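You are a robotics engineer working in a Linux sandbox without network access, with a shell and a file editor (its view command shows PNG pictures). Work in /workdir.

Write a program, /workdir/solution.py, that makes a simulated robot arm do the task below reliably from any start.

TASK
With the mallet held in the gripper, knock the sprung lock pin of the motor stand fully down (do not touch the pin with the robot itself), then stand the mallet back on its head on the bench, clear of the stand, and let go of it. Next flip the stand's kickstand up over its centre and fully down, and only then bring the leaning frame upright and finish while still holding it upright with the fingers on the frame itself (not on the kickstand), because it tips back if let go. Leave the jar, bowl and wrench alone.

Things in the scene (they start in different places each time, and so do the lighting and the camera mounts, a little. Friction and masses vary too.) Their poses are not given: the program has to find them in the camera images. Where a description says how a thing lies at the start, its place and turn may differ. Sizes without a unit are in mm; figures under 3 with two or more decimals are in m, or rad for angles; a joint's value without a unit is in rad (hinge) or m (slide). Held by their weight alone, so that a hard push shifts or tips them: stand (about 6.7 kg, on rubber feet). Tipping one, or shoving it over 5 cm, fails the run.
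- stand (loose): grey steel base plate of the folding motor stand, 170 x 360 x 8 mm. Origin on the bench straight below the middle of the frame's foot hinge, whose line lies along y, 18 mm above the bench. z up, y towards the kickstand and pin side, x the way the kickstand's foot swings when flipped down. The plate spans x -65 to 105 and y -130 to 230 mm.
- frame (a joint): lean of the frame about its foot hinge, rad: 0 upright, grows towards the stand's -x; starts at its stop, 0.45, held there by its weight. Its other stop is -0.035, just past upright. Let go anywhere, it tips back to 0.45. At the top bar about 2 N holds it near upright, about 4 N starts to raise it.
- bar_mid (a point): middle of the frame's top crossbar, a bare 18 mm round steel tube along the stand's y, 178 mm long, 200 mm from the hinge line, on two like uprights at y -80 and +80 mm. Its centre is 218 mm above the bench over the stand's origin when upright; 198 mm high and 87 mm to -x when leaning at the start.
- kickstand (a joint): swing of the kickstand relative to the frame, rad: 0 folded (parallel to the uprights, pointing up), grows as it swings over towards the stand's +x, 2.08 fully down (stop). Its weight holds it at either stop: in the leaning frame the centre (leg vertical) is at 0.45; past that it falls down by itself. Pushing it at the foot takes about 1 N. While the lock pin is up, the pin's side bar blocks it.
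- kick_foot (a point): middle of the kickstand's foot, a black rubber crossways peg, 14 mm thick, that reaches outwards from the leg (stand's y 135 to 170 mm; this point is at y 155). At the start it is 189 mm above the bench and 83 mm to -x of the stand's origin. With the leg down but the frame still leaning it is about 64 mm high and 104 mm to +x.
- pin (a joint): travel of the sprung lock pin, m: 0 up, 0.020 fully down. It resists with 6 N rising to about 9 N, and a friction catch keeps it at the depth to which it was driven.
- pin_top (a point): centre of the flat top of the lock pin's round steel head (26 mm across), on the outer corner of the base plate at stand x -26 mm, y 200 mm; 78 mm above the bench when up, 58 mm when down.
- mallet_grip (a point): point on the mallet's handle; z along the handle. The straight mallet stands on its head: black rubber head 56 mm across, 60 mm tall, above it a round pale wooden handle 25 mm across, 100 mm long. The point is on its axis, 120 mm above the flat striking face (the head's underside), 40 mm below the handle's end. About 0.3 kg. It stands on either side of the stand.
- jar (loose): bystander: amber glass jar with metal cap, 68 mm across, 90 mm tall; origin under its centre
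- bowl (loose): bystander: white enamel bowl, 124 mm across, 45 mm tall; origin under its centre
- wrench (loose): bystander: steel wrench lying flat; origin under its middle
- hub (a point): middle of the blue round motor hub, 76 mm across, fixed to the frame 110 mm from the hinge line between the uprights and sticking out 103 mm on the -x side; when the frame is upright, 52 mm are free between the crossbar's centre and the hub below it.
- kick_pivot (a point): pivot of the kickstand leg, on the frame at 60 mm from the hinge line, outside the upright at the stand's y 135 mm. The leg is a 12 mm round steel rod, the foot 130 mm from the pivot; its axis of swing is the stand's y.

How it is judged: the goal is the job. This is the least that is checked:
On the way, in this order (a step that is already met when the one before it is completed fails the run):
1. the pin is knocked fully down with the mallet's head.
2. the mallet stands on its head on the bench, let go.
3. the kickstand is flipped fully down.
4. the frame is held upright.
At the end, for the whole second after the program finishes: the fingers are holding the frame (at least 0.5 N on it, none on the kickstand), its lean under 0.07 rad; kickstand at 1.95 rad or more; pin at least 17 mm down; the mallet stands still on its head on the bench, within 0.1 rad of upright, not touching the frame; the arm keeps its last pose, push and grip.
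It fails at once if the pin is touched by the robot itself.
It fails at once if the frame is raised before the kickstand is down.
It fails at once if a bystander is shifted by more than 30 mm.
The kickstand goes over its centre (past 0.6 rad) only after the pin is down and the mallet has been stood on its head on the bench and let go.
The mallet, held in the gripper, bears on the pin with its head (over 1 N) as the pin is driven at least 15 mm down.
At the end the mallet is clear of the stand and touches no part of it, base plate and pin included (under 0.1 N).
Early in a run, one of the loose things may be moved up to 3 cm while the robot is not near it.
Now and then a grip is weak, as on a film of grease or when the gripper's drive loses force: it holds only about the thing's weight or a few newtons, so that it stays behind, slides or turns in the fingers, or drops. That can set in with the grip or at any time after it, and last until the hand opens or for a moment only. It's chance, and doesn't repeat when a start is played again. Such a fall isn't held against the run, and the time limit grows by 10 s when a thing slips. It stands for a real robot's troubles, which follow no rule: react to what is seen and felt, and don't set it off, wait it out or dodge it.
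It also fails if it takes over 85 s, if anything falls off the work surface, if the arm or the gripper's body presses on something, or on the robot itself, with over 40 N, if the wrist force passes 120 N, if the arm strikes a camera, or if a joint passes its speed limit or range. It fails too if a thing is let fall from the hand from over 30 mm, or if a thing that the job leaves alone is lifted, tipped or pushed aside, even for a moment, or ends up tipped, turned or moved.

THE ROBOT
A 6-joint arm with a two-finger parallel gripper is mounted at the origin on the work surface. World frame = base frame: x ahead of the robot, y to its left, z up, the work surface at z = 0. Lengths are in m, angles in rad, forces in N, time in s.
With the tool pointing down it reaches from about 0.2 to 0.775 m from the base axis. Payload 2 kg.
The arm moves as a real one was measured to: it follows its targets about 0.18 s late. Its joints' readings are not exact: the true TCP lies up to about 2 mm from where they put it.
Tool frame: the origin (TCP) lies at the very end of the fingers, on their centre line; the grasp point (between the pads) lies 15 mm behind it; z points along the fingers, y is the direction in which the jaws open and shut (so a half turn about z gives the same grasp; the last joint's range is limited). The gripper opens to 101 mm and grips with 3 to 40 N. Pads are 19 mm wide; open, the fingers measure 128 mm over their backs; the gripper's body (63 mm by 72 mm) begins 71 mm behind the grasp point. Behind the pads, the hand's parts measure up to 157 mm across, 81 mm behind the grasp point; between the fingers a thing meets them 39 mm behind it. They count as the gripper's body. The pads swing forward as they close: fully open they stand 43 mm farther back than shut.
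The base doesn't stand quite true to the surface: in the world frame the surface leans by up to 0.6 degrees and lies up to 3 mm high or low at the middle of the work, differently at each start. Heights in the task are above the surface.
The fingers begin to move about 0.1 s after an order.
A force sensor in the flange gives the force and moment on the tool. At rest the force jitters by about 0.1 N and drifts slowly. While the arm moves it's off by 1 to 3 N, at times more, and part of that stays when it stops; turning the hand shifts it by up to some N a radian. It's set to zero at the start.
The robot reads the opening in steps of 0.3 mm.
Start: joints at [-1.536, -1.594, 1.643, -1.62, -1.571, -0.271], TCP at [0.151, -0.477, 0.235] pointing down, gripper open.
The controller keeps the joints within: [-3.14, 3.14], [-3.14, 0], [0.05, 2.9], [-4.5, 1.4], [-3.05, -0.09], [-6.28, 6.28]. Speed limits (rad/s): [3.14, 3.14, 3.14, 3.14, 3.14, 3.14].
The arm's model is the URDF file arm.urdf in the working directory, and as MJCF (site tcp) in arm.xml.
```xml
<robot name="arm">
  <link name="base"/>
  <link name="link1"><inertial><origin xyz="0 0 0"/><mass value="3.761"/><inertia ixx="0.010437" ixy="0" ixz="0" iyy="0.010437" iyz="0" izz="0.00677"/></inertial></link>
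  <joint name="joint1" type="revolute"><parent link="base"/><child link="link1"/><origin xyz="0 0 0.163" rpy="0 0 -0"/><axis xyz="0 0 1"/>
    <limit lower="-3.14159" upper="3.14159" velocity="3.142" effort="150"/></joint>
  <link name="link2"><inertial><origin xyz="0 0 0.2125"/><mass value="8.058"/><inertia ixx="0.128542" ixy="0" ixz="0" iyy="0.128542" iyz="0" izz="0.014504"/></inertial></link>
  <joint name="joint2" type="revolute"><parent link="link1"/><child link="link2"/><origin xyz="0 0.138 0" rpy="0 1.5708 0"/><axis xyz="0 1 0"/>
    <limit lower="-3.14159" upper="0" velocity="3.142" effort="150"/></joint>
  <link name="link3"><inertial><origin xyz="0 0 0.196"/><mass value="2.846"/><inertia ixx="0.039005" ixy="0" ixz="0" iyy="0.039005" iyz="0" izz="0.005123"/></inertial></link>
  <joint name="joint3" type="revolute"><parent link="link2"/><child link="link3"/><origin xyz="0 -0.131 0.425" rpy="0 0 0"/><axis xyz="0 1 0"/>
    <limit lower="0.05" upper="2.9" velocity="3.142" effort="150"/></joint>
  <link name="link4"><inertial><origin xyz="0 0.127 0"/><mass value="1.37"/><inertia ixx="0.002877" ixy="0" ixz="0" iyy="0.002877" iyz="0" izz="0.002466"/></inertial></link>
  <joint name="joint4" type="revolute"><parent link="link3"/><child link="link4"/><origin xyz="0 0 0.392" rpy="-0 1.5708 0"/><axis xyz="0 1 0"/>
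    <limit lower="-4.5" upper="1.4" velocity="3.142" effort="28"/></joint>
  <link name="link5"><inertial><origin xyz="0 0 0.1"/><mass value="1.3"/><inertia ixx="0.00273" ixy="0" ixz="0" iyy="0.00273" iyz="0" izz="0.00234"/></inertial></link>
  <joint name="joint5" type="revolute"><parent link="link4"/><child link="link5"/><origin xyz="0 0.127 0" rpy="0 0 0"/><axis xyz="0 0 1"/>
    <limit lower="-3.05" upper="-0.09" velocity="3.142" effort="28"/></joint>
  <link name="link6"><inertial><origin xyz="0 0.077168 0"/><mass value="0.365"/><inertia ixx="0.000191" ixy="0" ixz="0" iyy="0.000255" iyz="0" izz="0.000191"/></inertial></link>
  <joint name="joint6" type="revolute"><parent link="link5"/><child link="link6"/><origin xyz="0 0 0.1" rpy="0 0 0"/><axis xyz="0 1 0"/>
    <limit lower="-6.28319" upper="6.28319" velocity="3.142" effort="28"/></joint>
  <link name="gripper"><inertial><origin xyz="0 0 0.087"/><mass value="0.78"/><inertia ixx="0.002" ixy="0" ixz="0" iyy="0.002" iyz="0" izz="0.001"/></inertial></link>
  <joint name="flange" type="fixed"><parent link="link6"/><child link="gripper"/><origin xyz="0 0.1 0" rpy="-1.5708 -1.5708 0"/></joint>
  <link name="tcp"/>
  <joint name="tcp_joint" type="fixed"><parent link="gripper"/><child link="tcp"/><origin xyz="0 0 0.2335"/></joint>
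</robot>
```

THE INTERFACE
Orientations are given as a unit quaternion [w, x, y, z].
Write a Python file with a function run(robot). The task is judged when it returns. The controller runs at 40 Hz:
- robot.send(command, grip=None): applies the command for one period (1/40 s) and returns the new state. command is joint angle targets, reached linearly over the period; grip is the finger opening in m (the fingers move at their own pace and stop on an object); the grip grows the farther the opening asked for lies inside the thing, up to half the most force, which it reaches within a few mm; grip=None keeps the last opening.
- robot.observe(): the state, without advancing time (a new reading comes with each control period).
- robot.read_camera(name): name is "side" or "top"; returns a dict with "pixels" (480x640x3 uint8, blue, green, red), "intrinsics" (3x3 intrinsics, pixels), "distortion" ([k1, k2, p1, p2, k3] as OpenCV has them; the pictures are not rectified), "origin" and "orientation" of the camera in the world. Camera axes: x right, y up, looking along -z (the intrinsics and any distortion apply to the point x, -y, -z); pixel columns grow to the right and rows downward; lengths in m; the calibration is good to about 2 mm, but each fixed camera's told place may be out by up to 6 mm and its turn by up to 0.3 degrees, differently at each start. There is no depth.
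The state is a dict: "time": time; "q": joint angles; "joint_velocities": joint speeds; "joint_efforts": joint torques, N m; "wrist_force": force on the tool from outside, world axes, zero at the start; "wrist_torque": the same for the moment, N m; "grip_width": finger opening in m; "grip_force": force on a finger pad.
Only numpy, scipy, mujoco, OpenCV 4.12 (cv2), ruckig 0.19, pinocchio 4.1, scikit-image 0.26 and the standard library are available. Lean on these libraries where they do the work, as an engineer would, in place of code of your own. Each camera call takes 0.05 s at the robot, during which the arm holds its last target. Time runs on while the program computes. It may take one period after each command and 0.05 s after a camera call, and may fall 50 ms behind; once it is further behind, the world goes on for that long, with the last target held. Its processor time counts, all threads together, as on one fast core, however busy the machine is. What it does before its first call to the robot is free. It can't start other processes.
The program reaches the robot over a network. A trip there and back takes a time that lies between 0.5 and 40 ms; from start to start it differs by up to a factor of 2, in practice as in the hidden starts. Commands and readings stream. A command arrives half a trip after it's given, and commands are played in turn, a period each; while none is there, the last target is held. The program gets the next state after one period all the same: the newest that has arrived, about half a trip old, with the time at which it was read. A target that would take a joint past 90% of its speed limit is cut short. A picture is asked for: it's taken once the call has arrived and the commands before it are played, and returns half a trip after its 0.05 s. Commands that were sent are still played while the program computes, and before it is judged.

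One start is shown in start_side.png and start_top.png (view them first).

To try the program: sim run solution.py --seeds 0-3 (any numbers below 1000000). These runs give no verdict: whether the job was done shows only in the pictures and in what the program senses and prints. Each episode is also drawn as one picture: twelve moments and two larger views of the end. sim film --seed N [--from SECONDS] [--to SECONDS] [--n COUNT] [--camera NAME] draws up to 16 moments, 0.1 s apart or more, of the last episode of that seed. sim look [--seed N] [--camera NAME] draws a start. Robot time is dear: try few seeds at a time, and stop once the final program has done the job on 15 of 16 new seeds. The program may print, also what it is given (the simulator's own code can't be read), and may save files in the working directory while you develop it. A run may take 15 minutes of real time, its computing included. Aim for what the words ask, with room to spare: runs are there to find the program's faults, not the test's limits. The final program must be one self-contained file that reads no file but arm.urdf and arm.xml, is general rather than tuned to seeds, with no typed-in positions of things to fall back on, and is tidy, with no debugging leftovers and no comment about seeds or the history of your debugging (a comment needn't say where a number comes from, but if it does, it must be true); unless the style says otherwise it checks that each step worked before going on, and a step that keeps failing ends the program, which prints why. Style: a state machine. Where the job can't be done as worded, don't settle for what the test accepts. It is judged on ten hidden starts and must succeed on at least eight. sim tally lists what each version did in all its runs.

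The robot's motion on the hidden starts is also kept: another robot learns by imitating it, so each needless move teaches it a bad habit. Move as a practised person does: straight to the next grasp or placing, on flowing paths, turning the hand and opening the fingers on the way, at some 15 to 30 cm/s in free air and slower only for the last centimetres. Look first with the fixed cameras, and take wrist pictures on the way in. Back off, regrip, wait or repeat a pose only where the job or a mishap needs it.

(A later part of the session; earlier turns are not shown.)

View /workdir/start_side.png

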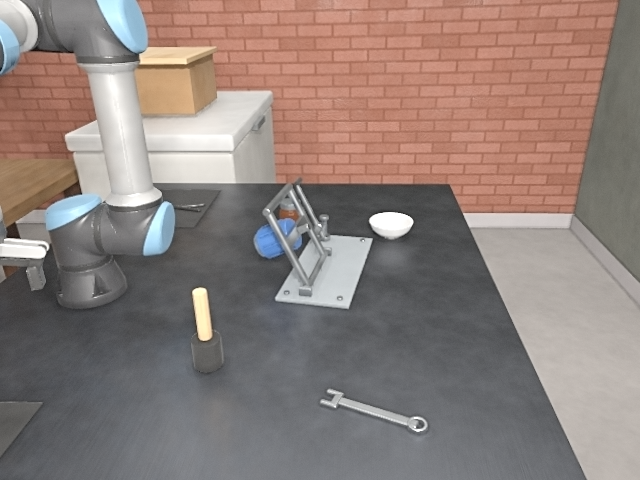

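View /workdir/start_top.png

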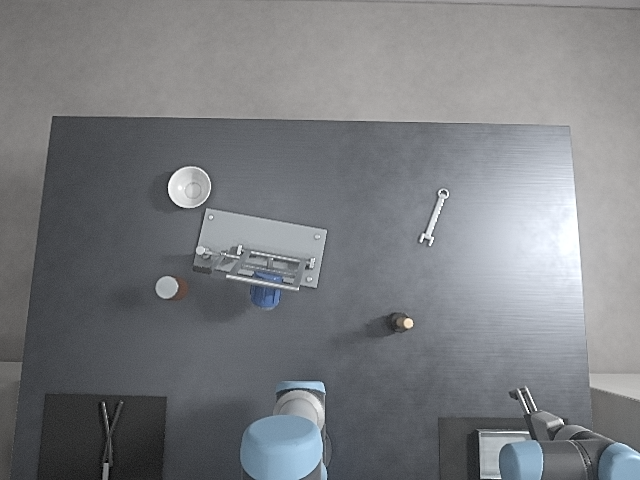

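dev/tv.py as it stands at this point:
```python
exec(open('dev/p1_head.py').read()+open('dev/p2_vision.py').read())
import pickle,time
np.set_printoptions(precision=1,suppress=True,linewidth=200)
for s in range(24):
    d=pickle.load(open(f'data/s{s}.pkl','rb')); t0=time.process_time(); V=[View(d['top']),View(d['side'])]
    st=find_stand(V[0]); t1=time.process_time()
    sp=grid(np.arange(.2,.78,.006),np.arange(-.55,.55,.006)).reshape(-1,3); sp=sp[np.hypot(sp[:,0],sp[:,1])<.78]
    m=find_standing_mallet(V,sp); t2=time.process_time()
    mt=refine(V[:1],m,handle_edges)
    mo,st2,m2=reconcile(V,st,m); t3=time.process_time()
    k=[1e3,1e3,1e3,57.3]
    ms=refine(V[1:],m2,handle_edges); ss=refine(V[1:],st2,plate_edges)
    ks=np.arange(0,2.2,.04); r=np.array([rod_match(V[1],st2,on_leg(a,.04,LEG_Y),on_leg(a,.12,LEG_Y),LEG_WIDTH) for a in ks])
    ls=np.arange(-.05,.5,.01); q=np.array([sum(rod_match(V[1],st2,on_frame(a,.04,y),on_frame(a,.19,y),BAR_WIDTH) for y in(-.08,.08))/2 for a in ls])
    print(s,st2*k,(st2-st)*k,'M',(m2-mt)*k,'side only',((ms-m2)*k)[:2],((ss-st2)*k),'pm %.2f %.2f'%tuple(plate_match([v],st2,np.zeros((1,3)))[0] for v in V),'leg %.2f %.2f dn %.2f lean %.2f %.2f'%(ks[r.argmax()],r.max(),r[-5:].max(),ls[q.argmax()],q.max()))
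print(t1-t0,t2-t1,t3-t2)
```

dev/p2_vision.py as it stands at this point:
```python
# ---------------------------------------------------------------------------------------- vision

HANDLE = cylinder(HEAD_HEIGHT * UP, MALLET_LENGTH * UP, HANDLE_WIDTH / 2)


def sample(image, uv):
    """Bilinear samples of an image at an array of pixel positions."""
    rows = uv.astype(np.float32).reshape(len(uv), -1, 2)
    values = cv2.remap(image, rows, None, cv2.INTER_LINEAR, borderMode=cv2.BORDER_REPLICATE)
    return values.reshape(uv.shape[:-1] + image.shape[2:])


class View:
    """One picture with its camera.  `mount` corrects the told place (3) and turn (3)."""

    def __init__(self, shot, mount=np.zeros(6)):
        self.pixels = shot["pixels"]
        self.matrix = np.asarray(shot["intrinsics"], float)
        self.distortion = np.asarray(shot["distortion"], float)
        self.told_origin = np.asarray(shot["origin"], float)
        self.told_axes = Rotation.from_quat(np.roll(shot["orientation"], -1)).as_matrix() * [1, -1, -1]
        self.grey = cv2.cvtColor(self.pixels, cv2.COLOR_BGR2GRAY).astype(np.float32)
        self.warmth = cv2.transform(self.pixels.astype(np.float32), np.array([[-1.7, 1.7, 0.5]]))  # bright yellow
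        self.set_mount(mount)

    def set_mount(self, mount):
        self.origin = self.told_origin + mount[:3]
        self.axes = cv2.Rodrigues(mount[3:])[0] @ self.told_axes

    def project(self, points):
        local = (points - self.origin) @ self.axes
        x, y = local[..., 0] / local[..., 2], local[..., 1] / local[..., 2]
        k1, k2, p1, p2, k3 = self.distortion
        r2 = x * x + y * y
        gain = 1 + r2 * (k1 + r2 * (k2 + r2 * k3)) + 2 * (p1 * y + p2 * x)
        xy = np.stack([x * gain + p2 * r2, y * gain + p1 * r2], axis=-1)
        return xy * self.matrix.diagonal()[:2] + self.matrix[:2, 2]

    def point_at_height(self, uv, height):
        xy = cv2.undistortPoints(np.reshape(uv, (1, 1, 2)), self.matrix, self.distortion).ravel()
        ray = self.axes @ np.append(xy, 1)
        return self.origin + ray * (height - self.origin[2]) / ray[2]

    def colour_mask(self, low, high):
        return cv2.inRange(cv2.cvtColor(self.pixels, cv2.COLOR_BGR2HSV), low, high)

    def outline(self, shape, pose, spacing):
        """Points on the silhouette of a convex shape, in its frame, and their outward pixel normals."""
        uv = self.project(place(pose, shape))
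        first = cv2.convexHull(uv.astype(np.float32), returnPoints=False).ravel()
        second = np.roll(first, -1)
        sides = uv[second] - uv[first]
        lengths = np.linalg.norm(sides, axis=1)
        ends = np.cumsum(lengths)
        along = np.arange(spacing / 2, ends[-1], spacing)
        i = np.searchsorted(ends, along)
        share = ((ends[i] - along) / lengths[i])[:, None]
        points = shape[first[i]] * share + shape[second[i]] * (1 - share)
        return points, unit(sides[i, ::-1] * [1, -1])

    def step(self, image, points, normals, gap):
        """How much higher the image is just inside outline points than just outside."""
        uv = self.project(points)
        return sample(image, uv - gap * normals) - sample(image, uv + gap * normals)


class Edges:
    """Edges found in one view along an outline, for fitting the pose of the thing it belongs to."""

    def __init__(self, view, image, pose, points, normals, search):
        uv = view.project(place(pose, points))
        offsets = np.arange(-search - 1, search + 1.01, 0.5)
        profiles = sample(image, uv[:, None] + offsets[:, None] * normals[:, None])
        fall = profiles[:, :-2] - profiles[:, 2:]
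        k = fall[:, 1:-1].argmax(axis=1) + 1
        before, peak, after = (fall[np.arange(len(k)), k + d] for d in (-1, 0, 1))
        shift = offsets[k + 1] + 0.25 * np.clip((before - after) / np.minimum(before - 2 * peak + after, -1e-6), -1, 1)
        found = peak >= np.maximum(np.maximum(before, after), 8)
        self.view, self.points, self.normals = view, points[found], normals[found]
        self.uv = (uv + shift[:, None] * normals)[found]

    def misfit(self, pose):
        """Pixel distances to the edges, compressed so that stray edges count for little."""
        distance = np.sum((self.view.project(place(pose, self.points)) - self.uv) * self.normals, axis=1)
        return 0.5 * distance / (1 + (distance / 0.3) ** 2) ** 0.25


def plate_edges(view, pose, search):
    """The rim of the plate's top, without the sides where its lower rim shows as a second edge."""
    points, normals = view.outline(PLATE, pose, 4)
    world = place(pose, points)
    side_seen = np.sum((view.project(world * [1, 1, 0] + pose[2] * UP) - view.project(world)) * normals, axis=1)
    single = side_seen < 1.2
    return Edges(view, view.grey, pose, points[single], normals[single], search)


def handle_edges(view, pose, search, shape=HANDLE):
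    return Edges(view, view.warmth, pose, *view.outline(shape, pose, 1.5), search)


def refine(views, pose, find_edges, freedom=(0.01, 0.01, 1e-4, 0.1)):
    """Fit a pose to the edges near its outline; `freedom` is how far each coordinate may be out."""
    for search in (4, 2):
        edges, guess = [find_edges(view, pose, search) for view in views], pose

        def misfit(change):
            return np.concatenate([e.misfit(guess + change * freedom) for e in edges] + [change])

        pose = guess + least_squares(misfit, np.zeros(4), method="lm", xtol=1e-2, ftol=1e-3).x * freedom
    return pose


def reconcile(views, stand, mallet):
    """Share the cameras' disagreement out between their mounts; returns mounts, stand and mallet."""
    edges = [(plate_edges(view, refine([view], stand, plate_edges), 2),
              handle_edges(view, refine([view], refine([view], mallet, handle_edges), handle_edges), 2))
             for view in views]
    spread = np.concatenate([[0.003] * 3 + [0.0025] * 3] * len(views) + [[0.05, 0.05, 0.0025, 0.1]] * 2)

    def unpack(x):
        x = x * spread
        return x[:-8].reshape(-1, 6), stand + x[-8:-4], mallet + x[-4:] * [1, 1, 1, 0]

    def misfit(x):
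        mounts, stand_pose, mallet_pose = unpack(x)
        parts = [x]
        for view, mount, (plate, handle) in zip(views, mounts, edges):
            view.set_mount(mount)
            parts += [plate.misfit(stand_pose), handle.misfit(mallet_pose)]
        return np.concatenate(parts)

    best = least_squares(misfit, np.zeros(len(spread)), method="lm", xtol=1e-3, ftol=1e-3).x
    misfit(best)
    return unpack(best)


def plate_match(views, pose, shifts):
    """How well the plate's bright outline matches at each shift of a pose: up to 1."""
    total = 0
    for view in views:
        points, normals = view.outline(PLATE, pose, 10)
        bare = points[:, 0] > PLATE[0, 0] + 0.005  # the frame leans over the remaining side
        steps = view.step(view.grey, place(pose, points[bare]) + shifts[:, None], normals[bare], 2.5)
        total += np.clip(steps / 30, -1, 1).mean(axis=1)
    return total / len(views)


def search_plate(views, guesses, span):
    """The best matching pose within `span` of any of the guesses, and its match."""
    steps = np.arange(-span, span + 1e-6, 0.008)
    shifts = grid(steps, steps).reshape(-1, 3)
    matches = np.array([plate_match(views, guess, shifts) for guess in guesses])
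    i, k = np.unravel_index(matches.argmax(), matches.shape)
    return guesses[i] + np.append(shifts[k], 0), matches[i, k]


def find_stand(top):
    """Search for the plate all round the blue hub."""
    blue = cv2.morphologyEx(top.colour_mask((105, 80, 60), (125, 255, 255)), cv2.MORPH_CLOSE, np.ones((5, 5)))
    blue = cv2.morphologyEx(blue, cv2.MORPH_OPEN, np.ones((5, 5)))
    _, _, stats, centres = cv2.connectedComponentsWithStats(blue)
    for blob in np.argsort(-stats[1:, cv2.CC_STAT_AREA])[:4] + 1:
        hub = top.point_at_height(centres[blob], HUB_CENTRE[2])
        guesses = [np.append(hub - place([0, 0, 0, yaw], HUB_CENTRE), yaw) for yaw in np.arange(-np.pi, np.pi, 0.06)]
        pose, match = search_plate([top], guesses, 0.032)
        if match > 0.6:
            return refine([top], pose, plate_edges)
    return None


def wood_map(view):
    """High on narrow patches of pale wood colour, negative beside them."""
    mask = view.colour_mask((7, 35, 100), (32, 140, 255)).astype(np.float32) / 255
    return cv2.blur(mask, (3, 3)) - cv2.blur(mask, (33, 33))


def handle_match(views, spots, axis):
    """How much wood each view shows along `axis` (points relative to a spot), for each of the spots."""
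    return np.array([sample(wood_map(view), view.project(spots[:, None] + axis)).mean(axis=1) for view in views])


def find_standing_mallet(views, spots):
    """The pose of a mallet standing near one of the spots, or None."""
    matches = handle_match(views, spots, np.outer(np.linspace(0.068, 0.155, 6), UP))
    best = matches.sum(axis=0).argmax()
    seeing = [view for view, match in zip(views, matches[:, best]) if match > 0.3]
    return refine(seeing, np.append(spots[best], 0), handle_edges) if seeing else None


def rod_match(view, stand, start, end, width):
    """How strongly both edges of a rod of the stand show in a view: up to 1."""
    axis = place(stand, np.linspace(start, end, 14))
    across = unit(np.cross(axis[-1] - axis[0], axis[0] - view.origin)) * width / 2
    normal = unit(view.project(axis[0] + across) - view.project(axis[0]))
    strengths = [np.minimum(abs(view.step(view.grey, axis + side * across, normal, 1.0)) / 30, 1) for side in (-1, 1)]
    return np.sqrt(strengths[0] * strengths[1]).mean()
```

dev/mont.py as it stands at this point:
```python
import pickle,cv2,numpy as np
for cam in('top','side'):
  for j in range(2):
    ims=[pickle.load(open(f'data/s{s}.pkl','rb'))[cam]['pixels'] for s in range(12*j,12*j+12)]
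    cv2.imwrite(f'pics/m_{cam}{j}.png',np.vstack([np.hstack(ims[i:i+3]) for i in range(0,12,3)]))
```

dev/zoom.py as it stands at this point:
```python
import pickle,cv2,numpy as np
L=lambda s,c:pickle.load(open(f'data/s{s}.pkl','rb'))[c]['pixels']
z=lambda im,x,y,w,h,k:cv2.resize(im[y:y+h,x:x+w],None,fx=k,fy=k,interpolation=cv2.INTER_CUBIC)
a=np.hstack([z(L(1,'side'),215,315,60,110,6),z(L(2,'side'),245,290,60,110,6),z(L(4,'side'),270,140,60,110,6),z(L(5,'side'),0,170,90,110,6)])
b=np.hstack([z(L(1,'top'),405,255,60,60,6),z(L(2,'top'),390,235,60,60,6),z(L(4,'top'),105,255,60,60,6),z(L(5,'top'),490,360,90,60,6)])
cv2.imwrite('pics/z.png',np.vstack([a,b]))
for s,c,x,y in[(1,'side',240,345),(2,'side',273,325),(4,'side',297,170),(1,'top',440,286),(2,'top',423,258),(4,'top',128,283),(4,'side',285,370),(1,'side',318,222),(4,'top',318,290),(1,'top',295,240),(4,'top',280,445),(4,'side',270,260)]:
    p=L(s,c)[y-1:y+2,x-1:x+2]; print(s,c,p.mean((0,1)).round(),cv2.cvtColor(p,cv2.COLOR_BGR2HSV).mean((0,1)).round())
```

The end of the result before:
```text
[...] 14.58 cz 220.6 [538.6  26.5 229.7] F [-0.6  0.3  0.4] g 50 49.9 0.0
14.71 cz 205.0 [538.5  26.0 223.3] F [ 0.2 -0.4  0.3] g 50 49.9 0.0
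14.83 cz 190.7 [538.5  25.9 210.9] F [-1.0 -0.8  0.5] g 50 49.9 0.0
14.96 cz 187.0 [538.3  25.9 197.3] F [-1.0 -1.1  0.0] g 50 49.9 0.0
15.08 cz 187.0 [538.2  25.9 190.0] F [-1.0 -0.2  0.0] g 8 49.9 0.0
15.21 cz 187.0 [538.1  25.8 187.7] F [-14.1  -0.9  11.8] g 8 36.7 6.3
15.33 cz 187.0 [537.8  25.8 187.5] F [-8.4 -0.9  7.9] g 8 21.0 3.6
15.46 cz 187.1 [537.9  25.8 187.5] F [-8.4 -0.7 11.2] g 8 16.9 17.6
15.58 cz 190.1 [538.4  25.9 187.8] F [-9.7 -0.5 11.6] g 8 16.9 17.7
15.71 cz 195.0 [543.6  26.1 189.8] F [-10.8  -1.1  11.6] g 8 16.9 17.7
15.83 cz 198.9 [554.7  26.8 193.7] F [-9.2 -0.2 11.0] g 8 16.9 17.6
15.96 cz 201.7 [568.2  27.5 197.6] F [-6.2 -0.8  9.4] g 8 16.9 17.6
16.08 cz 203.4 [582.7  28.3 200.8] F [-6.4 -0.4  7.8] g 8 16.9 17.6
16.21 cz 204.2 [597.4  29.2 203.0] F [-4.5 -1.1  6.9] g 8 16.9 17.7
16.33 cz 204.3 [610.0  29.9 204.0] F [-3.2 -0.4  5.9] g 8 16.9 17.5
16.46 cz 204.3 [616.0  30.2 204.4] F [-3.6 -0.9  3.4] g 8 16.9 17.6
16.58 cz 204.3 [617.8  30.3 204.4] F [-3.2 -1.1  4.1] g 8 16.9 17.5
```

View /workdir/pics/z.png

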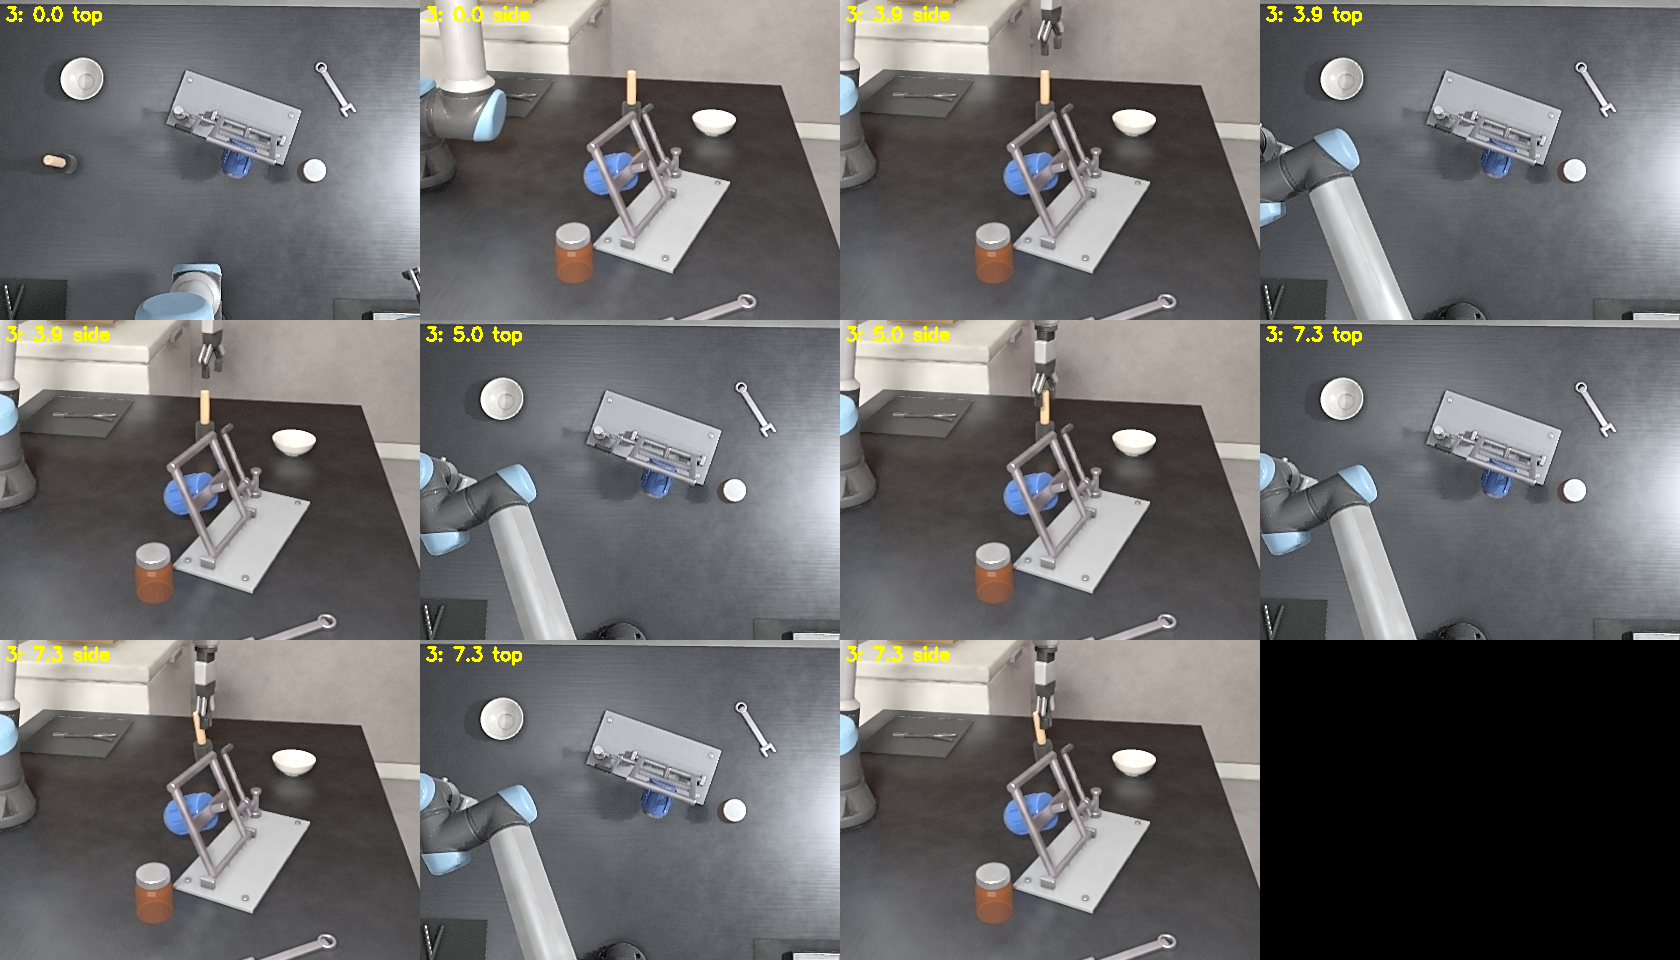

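```bash
cd /workdir; python - <<'E'
p='dev/p2_vision.py'; s=open(p).read()
s=s.replace('''    matches = handle_match(views, spots, np.outer(np.linspace(0.068, 0.155, 6), UP))
    best = matches.sum(axis=0).argmax()
    seeing = [view for view, match in zip(views, matches[:, best]) if match > 0.3]
    return refine(seeing, np.append(spots[best], 0), handle_edges) if seeing else None
''','''    matches = handle_match(views, spots, np.outer(np.linspace(HEAD_HEIGHT, MALLET_LENGTH, 7), UP))
    best = matches.sum(axis=0).argmax()
    seeing = [view for view, match in zip(views, matches[:, best]) if match > 0.3]
    if not seeing:
        return None
    pose = np.append(spots[best], 0)
    nearby = grid(np.linspace(-0.012, 0.012, 13), np.linspace(-0.036, 0.036, 25)).reshape(-1, 3)
    pose[:3] += nearby[outline_match(seeing, HANDLE, pose, nearby).argmax()]
    return refine(seeing, pose, handle_edges)
''')
s=s.replace('''def find_standing_mallet''','''def outline_match(views, handle, pose, shifts):
    """How well the handle's outline matches at each shift of a pose: up to 1."""
    total = 0
    for view in views:
        points, normals = view.outline(handle, pose, 2)
        steps = view.step(view.warmth, place(pose, points) + shifts[:, None], normals, 1.2)
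        total += np.clip(steps / 100, -1, 1).mean(axis=1)
    return total / len(views)


def find_standing_mallet''')
open(p,'w').write(s)
E
cat > dev/t3.py <<'E'
exec(open('dev/p1_head.py').read()+open('dev/p2_vision.py').read())
import pickle
np.set_printoptions(precision=1,suppress=True,linewidth=200)
d=pickle.load(open('data/r3.pkl','rb')); print('used',d['mallet']*1e3)
st=np.arange(-.045,.045,.005); G=grid(st,st).reshape(-1,3)
for t,n,c in d['shots'][:5]:
    v=View(c,d['mounts'][n]); m=find_standing_mallet([v],G+[.457,.389,0]); print(t,n,m if m is None else m*1e3)
rng=np.random.default_rng(0)
for s in range(24):
    d=pickle.load(open(f'data/s{s}.pkl','rb')); V=[View(d['top']),View(d['side'])]
    sp=grid(np.arange(.2,.78,.006),np.arange(-.55,.55,.006)).reshape(-1,3); sp=sp[np.hypot(sp[:,0],sp[:,1])<.78]
    mo,_,m=reconcile(V,find_stand(V[0]),find_standing_mallet(V,sp))
    print(s,[((find_standing_mallet(V[1:],G+m[:3]+rng.uniform(-.025,.025,3)*[1,1,0])-m)[:2]*1e3).round(1).tolist() for _ in range(3)])
E
python dev/t3.py
```

```text
used [440.1 370.1  -0.7  -6.1]
0 top [457.3 388.9  -0.    0.9]
0 side [458.4 380.7  -0.    0.3]
3.9083 side [438.5 382.4  -0.   -6.8]
3.9083 top None
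3.9083 side [438.3 382.4  -0.   -6.8]
0 [[-0.7, 3.8], [-0.7, 3.9], [-0.8, 4.4]]
1 [[0.1, -1.0], [0.3, -1.4], [0.1, -1.0]]
2 [[0.3, -0.7], [0.3, -0.7], [0.8, -3.1]]
3 [[0.8, -6.2], [0.8, -6.1], [0.8, -6.6]]
4 [[-1.1, 3.1], [-1.2, 4.0], [-1.3, 4.5]]
5 [[-2.0, 5.4], [-2.4, 7.6], [-2.0, 5.2]]
6 [[-0.1, 2.4], [-0.1, 3.1], [-0.0, 2.2]]
7 [[0.3, -2.0], [0.3, -1.8], [-0.1, 0.0]]
8 [[-0.1, 0.3], [-0.0, 0.2], [0.2, -1.1]]
9 [[-0.7, 1.6], [-0.4, 0.2], [-1.1, 3.6]]
10 [[-1.8, 8.3], [-1.8, 8.6], [-2.1, 9.8]]
11 [[-0.3, -1.4], [-0.6, 0.8], [-0.7, 1.2]]
12 [[0.0, 1.3], [-0.0, 1.2], [0.0, 1.1]]
13 [[-0.3, 2.3], [-0.2, 2.3], [-0.3, 2.6]]
14 [[0.7, -9.0], [0.7, -9.0], [0.6, -8.0]]
15 [[-0.9, 4.1], [-0.8, 2.9], [-0.9, 3.8]]
16 [[0.1, -1.2], [0.2, -1.1], [0.1, -0.8]]
17 [[0.2, -0.6], [0.4, -0.9], [0.9, -2.3]]
18 [[-0.8, 4.9], [-0.9, 6.1], [-0.9, 6.2]]
19 [[-0.1, -1.3], [0.2, -2.7], [0.1, -2.1]]
20 [[-0.1, 0.8], [-0.4, 1.8], [-0.4, 1.9]]
21 [[-0.3, 0.5], [-0.4, -0.1], [-0.3, 0.6]]
22 [[-0.2, 2.9], [-0.2, 2.9], [-0.2, 2.9]]
23 [[-0.3, 2.6], [-0.4, 2.8], [-0.4, 2.8]]
```

```bash
cd /workdir; cat > dev/caps.py <<'E'
exec(open('dev/p1_head.py').read()+open('dev/p2_vision.py').read())
import pickle
np.set_printoptions(precision=1,suppress=True,linewidth=200)
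D=[pickle.load(open(f'data/s{s}.pkl','rb')) for s in range(24)]
def blobs(v):
    f=v.pixels.astype(np.float32); b=(f[...,0]+f[...,1])/2-f[...,2]
    m=cv2.morphologyEx((b>22).astype(np.uint8),cv2.MORPH_OPEN,np.ones((3,3)))
    n,l,st,c=cv2.connectedComponentsWithStats(m); return m,st[1:],c[1:]
ims=[]
for d in D[:12]:
    m,_,_=blobs(View(d['side'])); m2,_,_=blobs(View(d['top']))
    a=d['side']['pixels'].copy(); a[m>0]=(a[m>0]*.5+[0,0,127]); b=d['top']['pixels'].copy(); b[m2>0]=(b[m2>0]*.5+[0,0,127])
    ims.append(np.vstack([np.hstack([a[160:290,20:210],a[0:130,0:210]]),b[360:480,230:630]]))
cv2.imwrite('pics/z.png',np.vstack([np.hstack(ims[i:i+4]) for i in range(0,12,4)]))
E
python dev/caps.py
```

View /workdir/pics/z.png

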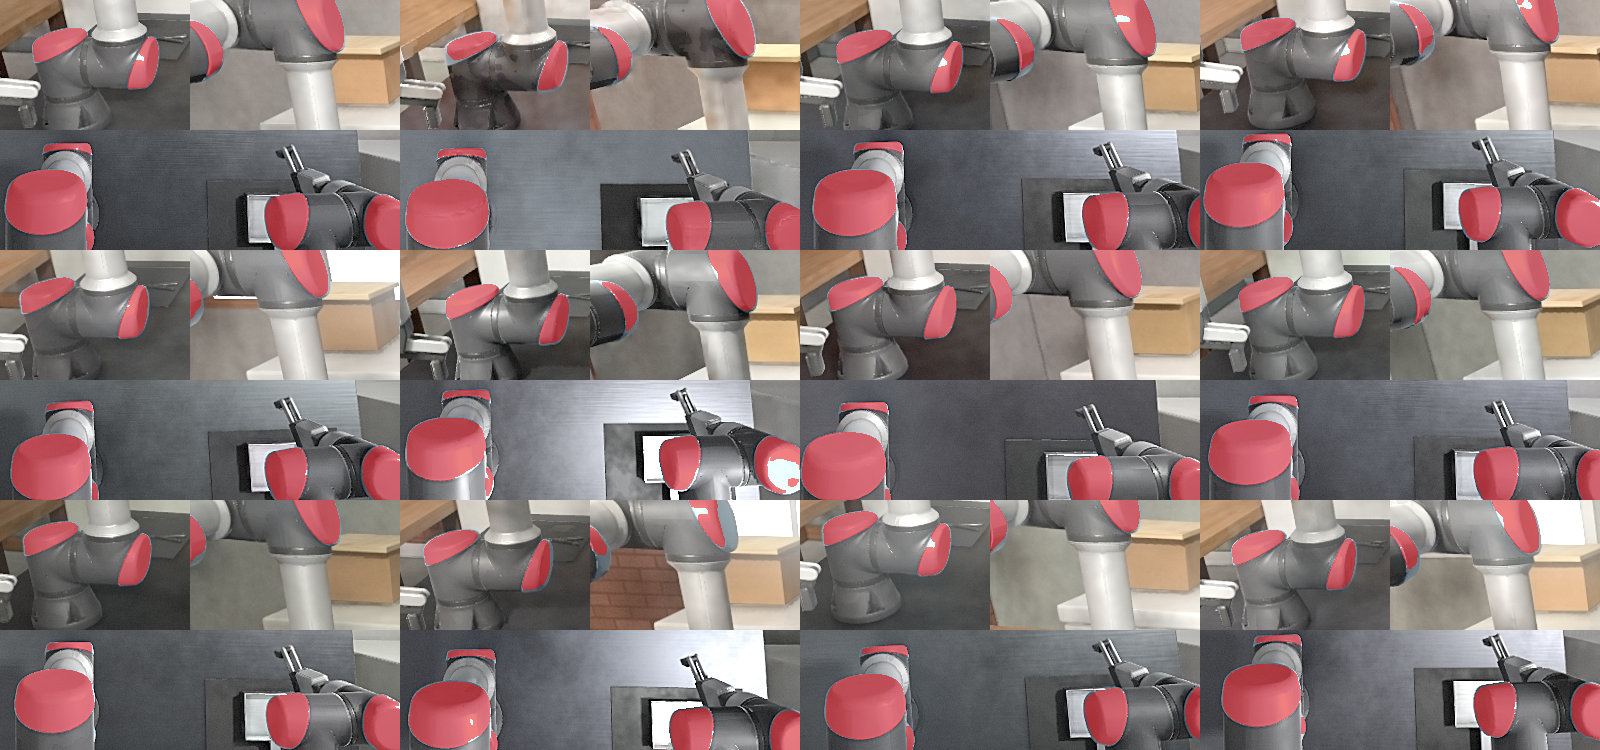

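```bash
cd /workdir; cat > dev/caps.py <<'E'
exec(open('dev/p1_head.py').read()+open('dev/p2_vision.py').read())
import pickle
np.set_printoptions(precision=2,suppress=True,linewidth=200)
D=[pickle.load(open(f'data/s{s}.pkl','rb')) for s in range(24)]
m=mujoco.MjModel.from_xml_path('arm.xml'); da=mujoco.MjData(m); da.qpos[:]=D[0]['state']['q']; mujoco.mj_kinematics(m,da)
o,R=da.body('link2').xpos.copy(),da.body('link2').xmat.reshape(3,3).copy(); print(o,R)
a=np.linspace(0,2*np.pi,32,endpoint=False)
def shape(p):
    return np.concatenate([np.c_[r*np.cos(a),y+sl*h*np.sin(a),z+h*np.sin(a)] for y,z,r,h,sl in p.reshape(-1,5)])@R.T+o
V=[View(d[n]) for d in D for n in('top','side')]
for v in V: v.blue=cv2.transform(v.pixels.astype(np.float32),np.array([[2.,0,-1.5]]))
p=np.array([.055,0,.058,.058,.25,.075,0,.05,.05,.1]); Z=np.zeros(4); off=np.zeros((48,2))
def outl(v,S):
    uv=v.project(S); h=cv2.convexHull(uv.astype(np.float32),returnPoints=False).ravel(); t=uv[np.roll(h,-1)]-uv[np.roll(h,1)]
    return h,unit(t[:,::-1]*[1,-1])
for it,search in enumerate((8,6,4,3,3,2,2,2)):
    S=shape(p); E=[]
    for i,v in enumerate(V):
        h,N=outl(v,S); uv=v.project(S[h])+off[i]; t=np.arange(-search-1,search+1.01,.25)
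        pr=sample(v.blue,uv[:,None]+t[:,None]*N[:,None]); g=pr[:,:-4]-pr[:,4:]; k=g.argmax(1); ok=(g.max(1)>20)&(k>0)&(k<g.shape[1]-1)
        E.append((h[ok],N[ok],(uv+t[k+2][:,None]*N)[ok]))
    p0=p.copy()
    def f(x):
        S=shape(x[:10]); of=x[10:].reshape(-1,2)
        return np.concatenate([((v.project(S[h])+of[i]-u)*N).sum(1) for i,(v,(h,N,u)) in enumerate(zip(V,E))]+[of.ravel()*.2,(x[:10]-p0)*np.tile([100,100,100,100,5],2)])
    r=least_squares(f,np.r_[p,off.ravel()],loss='soft_l1',f_scale=.5,x_scale=np.r_[[.002]*10,[1]*96],max_nfev=15); p=r.x[:10]; off=r.x[10:].reshape(-1,2)
    print(p*1e3,np.median(abs(r.fun)))
print(off[::2].mean(0),off[::2].std(0),off[1::2].mean(0),off[1::2].std(0))
ims=[]
for i in [0,1,2,3,14,15,16,17]:
    v=V[i]; S=shape(p); x,y=(v.project(S).mean(0)-35).astype(int); im=cv2.resize(v.pixels[y:y+70,x:x+70],None,fx=6,fy=6,interpolation=cv2.INTER_CUBIC)
    for u in E[i][2]: cv2.circle(im,tuple(((u-[x,y]+.5)*6).astype(int)),2,(0,0,255),-1)
    for u in v.project(S[outl(v,S)[0]])+off[i]: cv2.circle(im,tuple(((u-[x,y]+.5)*6).astype(int)),2,(0,255,0),-1)
    ims.append(im)
cv2.imwrite('pics/z.png',np.vstack([np.hstack(ims[:4]),np.hstack(ims[4:])]))
dx=[]
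for s in range(24):
    T,Sd=V[2*s],V[2*s+1]; st=find_stand(T); dx.append((refine([Sd],st,plate_edges,(.01,.003,1e-4,.1))-st)[0]*1e3)
dx=np.array(dx); pred=off[1::2,0]*2.55+off[::2,1]*2.6
print(dx.std(),(dx-pred).std(),(dx-pred).mean(),np.corrcoef(dx,pred)[0,1])
E
python dev/caps.py
```

View /workdir/pics/z.png

```text
[0.14 0.   0.16] [[ 0.03  1.   -0.  ]
 [-1.    0.03  0.02]
 [ 0.02 -0.    1.  ]]
[ 46.89   1.01  62.25  57.51 201.03  61.85   2.1   54.92  46.72 104.88] 0.42024113311236394
[ 40.52  -3.52  69.17  56.53 165.13  57.66  -0.31  52.16  51.94 121.36] 0.42418578391344
[ 44.51  -1.06  83.59  53.68 163.3   61.2    1.85  51.01  52.95 126.7 ] 0.304634476207713
[ 46.26   0.93  94.15  51.83 164.26  62.47   2.87  51.06  53.19 127.2 ] 0.3029551659667503
[ 45.74  -0.75  96.79  50.38 164.46  62.32   1.51  54.29  53.45 123.85] 0.30180130874508304
[ 45.74  -1.28  97.81  50.21 168.88  61.45   0.87  57.5   54.01 112.96] 0.31352940395644846
[ 46.11  -1.52  98.29  50.1  173.95  60.97   0.7   61.57  54.61 101.44] 0.3190311949323331
[ 46.64  -1.1   98.68  50.01 179.45  61.1    0.19  64.32  54.15  99.59] 0.31156284266788814
[-3.52 -0.84] [3.83 1.36] [-1.22 -1.04] [1.33 1.25]
4.50986919971546 2.641416677766724 5.01630209653655 0.8410525425568584
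```

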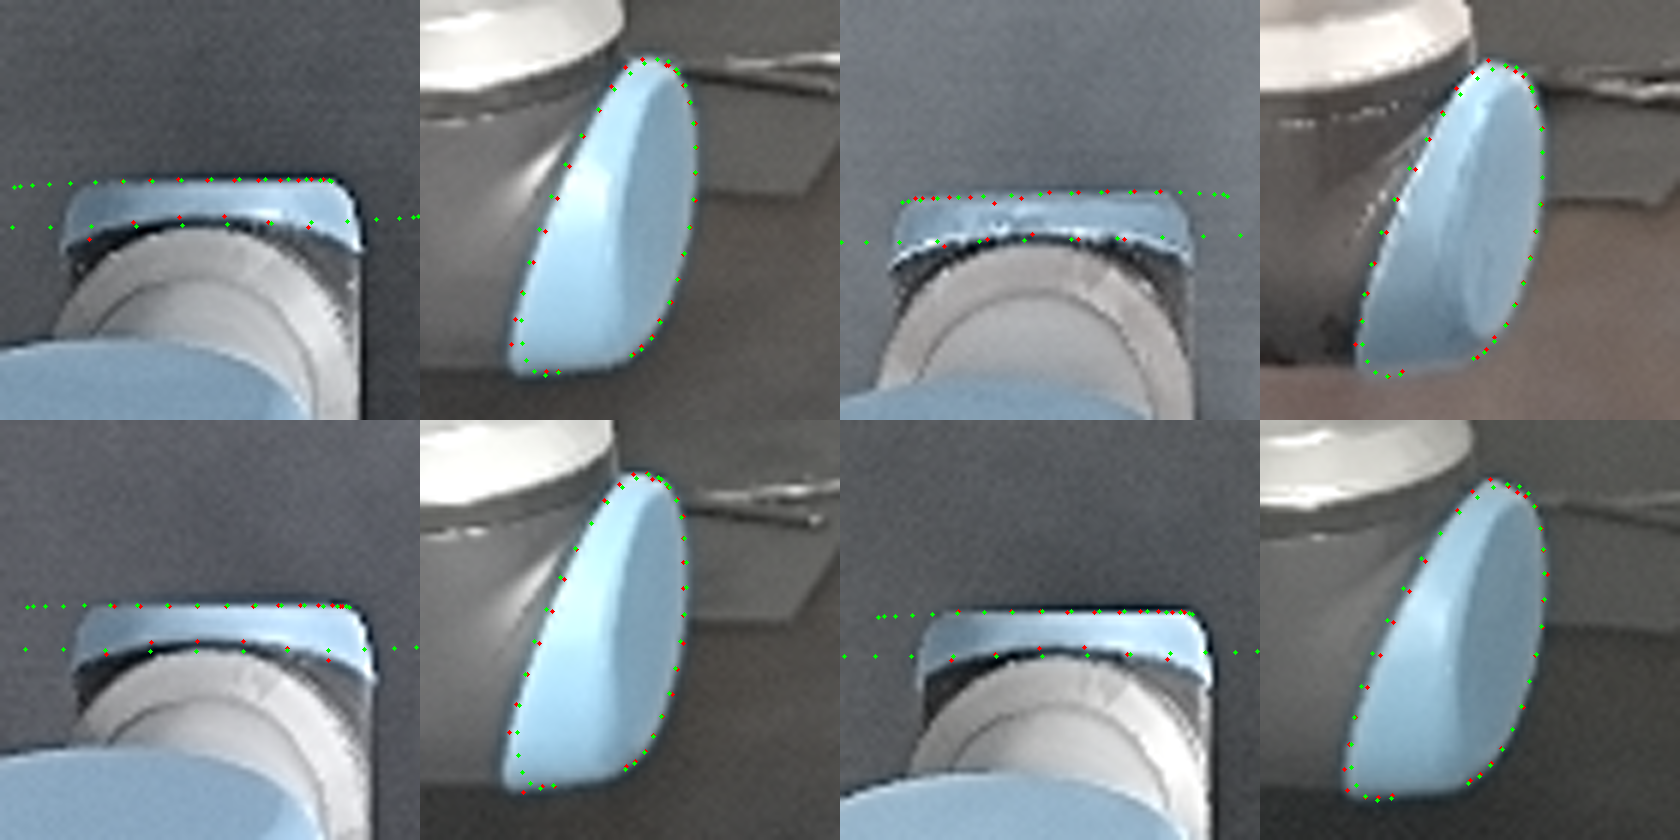

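```bash
cd /workdir; python - <<'E'
s=open('dev/caps.py').read()
s=s.replace("np.c_[r*np.cos(a),y+sl*h*np.sin(a),z+h*np.sin(a)] for y,z,r,h,sl in p.reshape(-1,5)","np.c_[r*np.cos(a),y+sl*r*np.sin(a),r*np.sin(a)] for y,r,sl in p.reshape(-1,3)")
s=s.replace("p=np.array([.055,0,.058,.058,.25,.075,0,.05,.05,.1])","p=np.array([.036,.059,.33,.054,.057,.1,.062,.05,.08])").replace("[:10]","[:9]").replace("[10:]","[9:]").replace("[.002]*10","[.002]*9")
s=s.replace("of.ravel()*.2,(x[:9]-p0)*np.tile([100,100,100,100,5],2)","of.ravel()*.1,(x[:9]-p0)*np.tile([300,300,15],3),of.reshape(24,4).mean(0)*8").replace("max_nfev=15","max_nfev=30").replace("(8,6,4,3,3,2,2,2)","(5,4,3,3,2,2,2,2,2)")
s=s.replace("loss='soft_l1',f_scale=.5,","").replace("return np.concatenate([((v.project(S[h])+of[i]-u)*N).sum(1) for","return np.concatenate([(lambda d:d/(1+(d/.4)**2)**.25)(((v.project(S[h])+of[i]-u)*N).sum(1)) for")
open('dev/caps.py','w').write(s)
E
python dev/caps.py
```

View /workdir/pics/z.png

```text
[0.14 0.   0.16] [[ 0.03  1.   -0.  ]
 [-1.    0.03  0.02]
 [ 0.02 -0.    1.  ]]
[ 34.13  59.36 421.85  56.63  56.57 189.43  64.61  47.9  159.48] 0.2384222082449167
[ 33.15  59.93 430.19  57.41  56.53 209.53  63.62  48.43 166.94] 0.17059154776737967
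[ 33.11  59.76 431.44  57.55  56.47 211.02  63.53  49.02 167.75] 0.19063712548349004
[ 33.15  59.74 430.99  57.5   56.45 210.7   63.51  49.17 167.93] 0.1974174678505457
[ 33.15  59.76 431.19  57.56  56.47 210.14  63.48  49.25 168.38] 0.204923004528078
[ 33.13  59.76 432.39  57.49  56.47 211.89  63.46  49.35 168.18] 0.20518025756295533
[ 33.12  59.71 431.25  57.35  56.56 211.92  63.46  49.32 168.84] 0.20247814564709132
[ 33.11  59.68 431.45  57.28  56.59 213.19  63.47  49.33 168.79] 0.2096189998830486
[ 33.17  59.71 430.85  57.36  56.56 212.94  63.49  49.31 168.06] 0.21476731815538952
[-0.15 -0.11] [1.28 1.5 ] [-0.11 -0.03] [1.37 1.26]
4.50986919971546 3.2076335554909496 0.28325494051962236 0.7856220373558452
```

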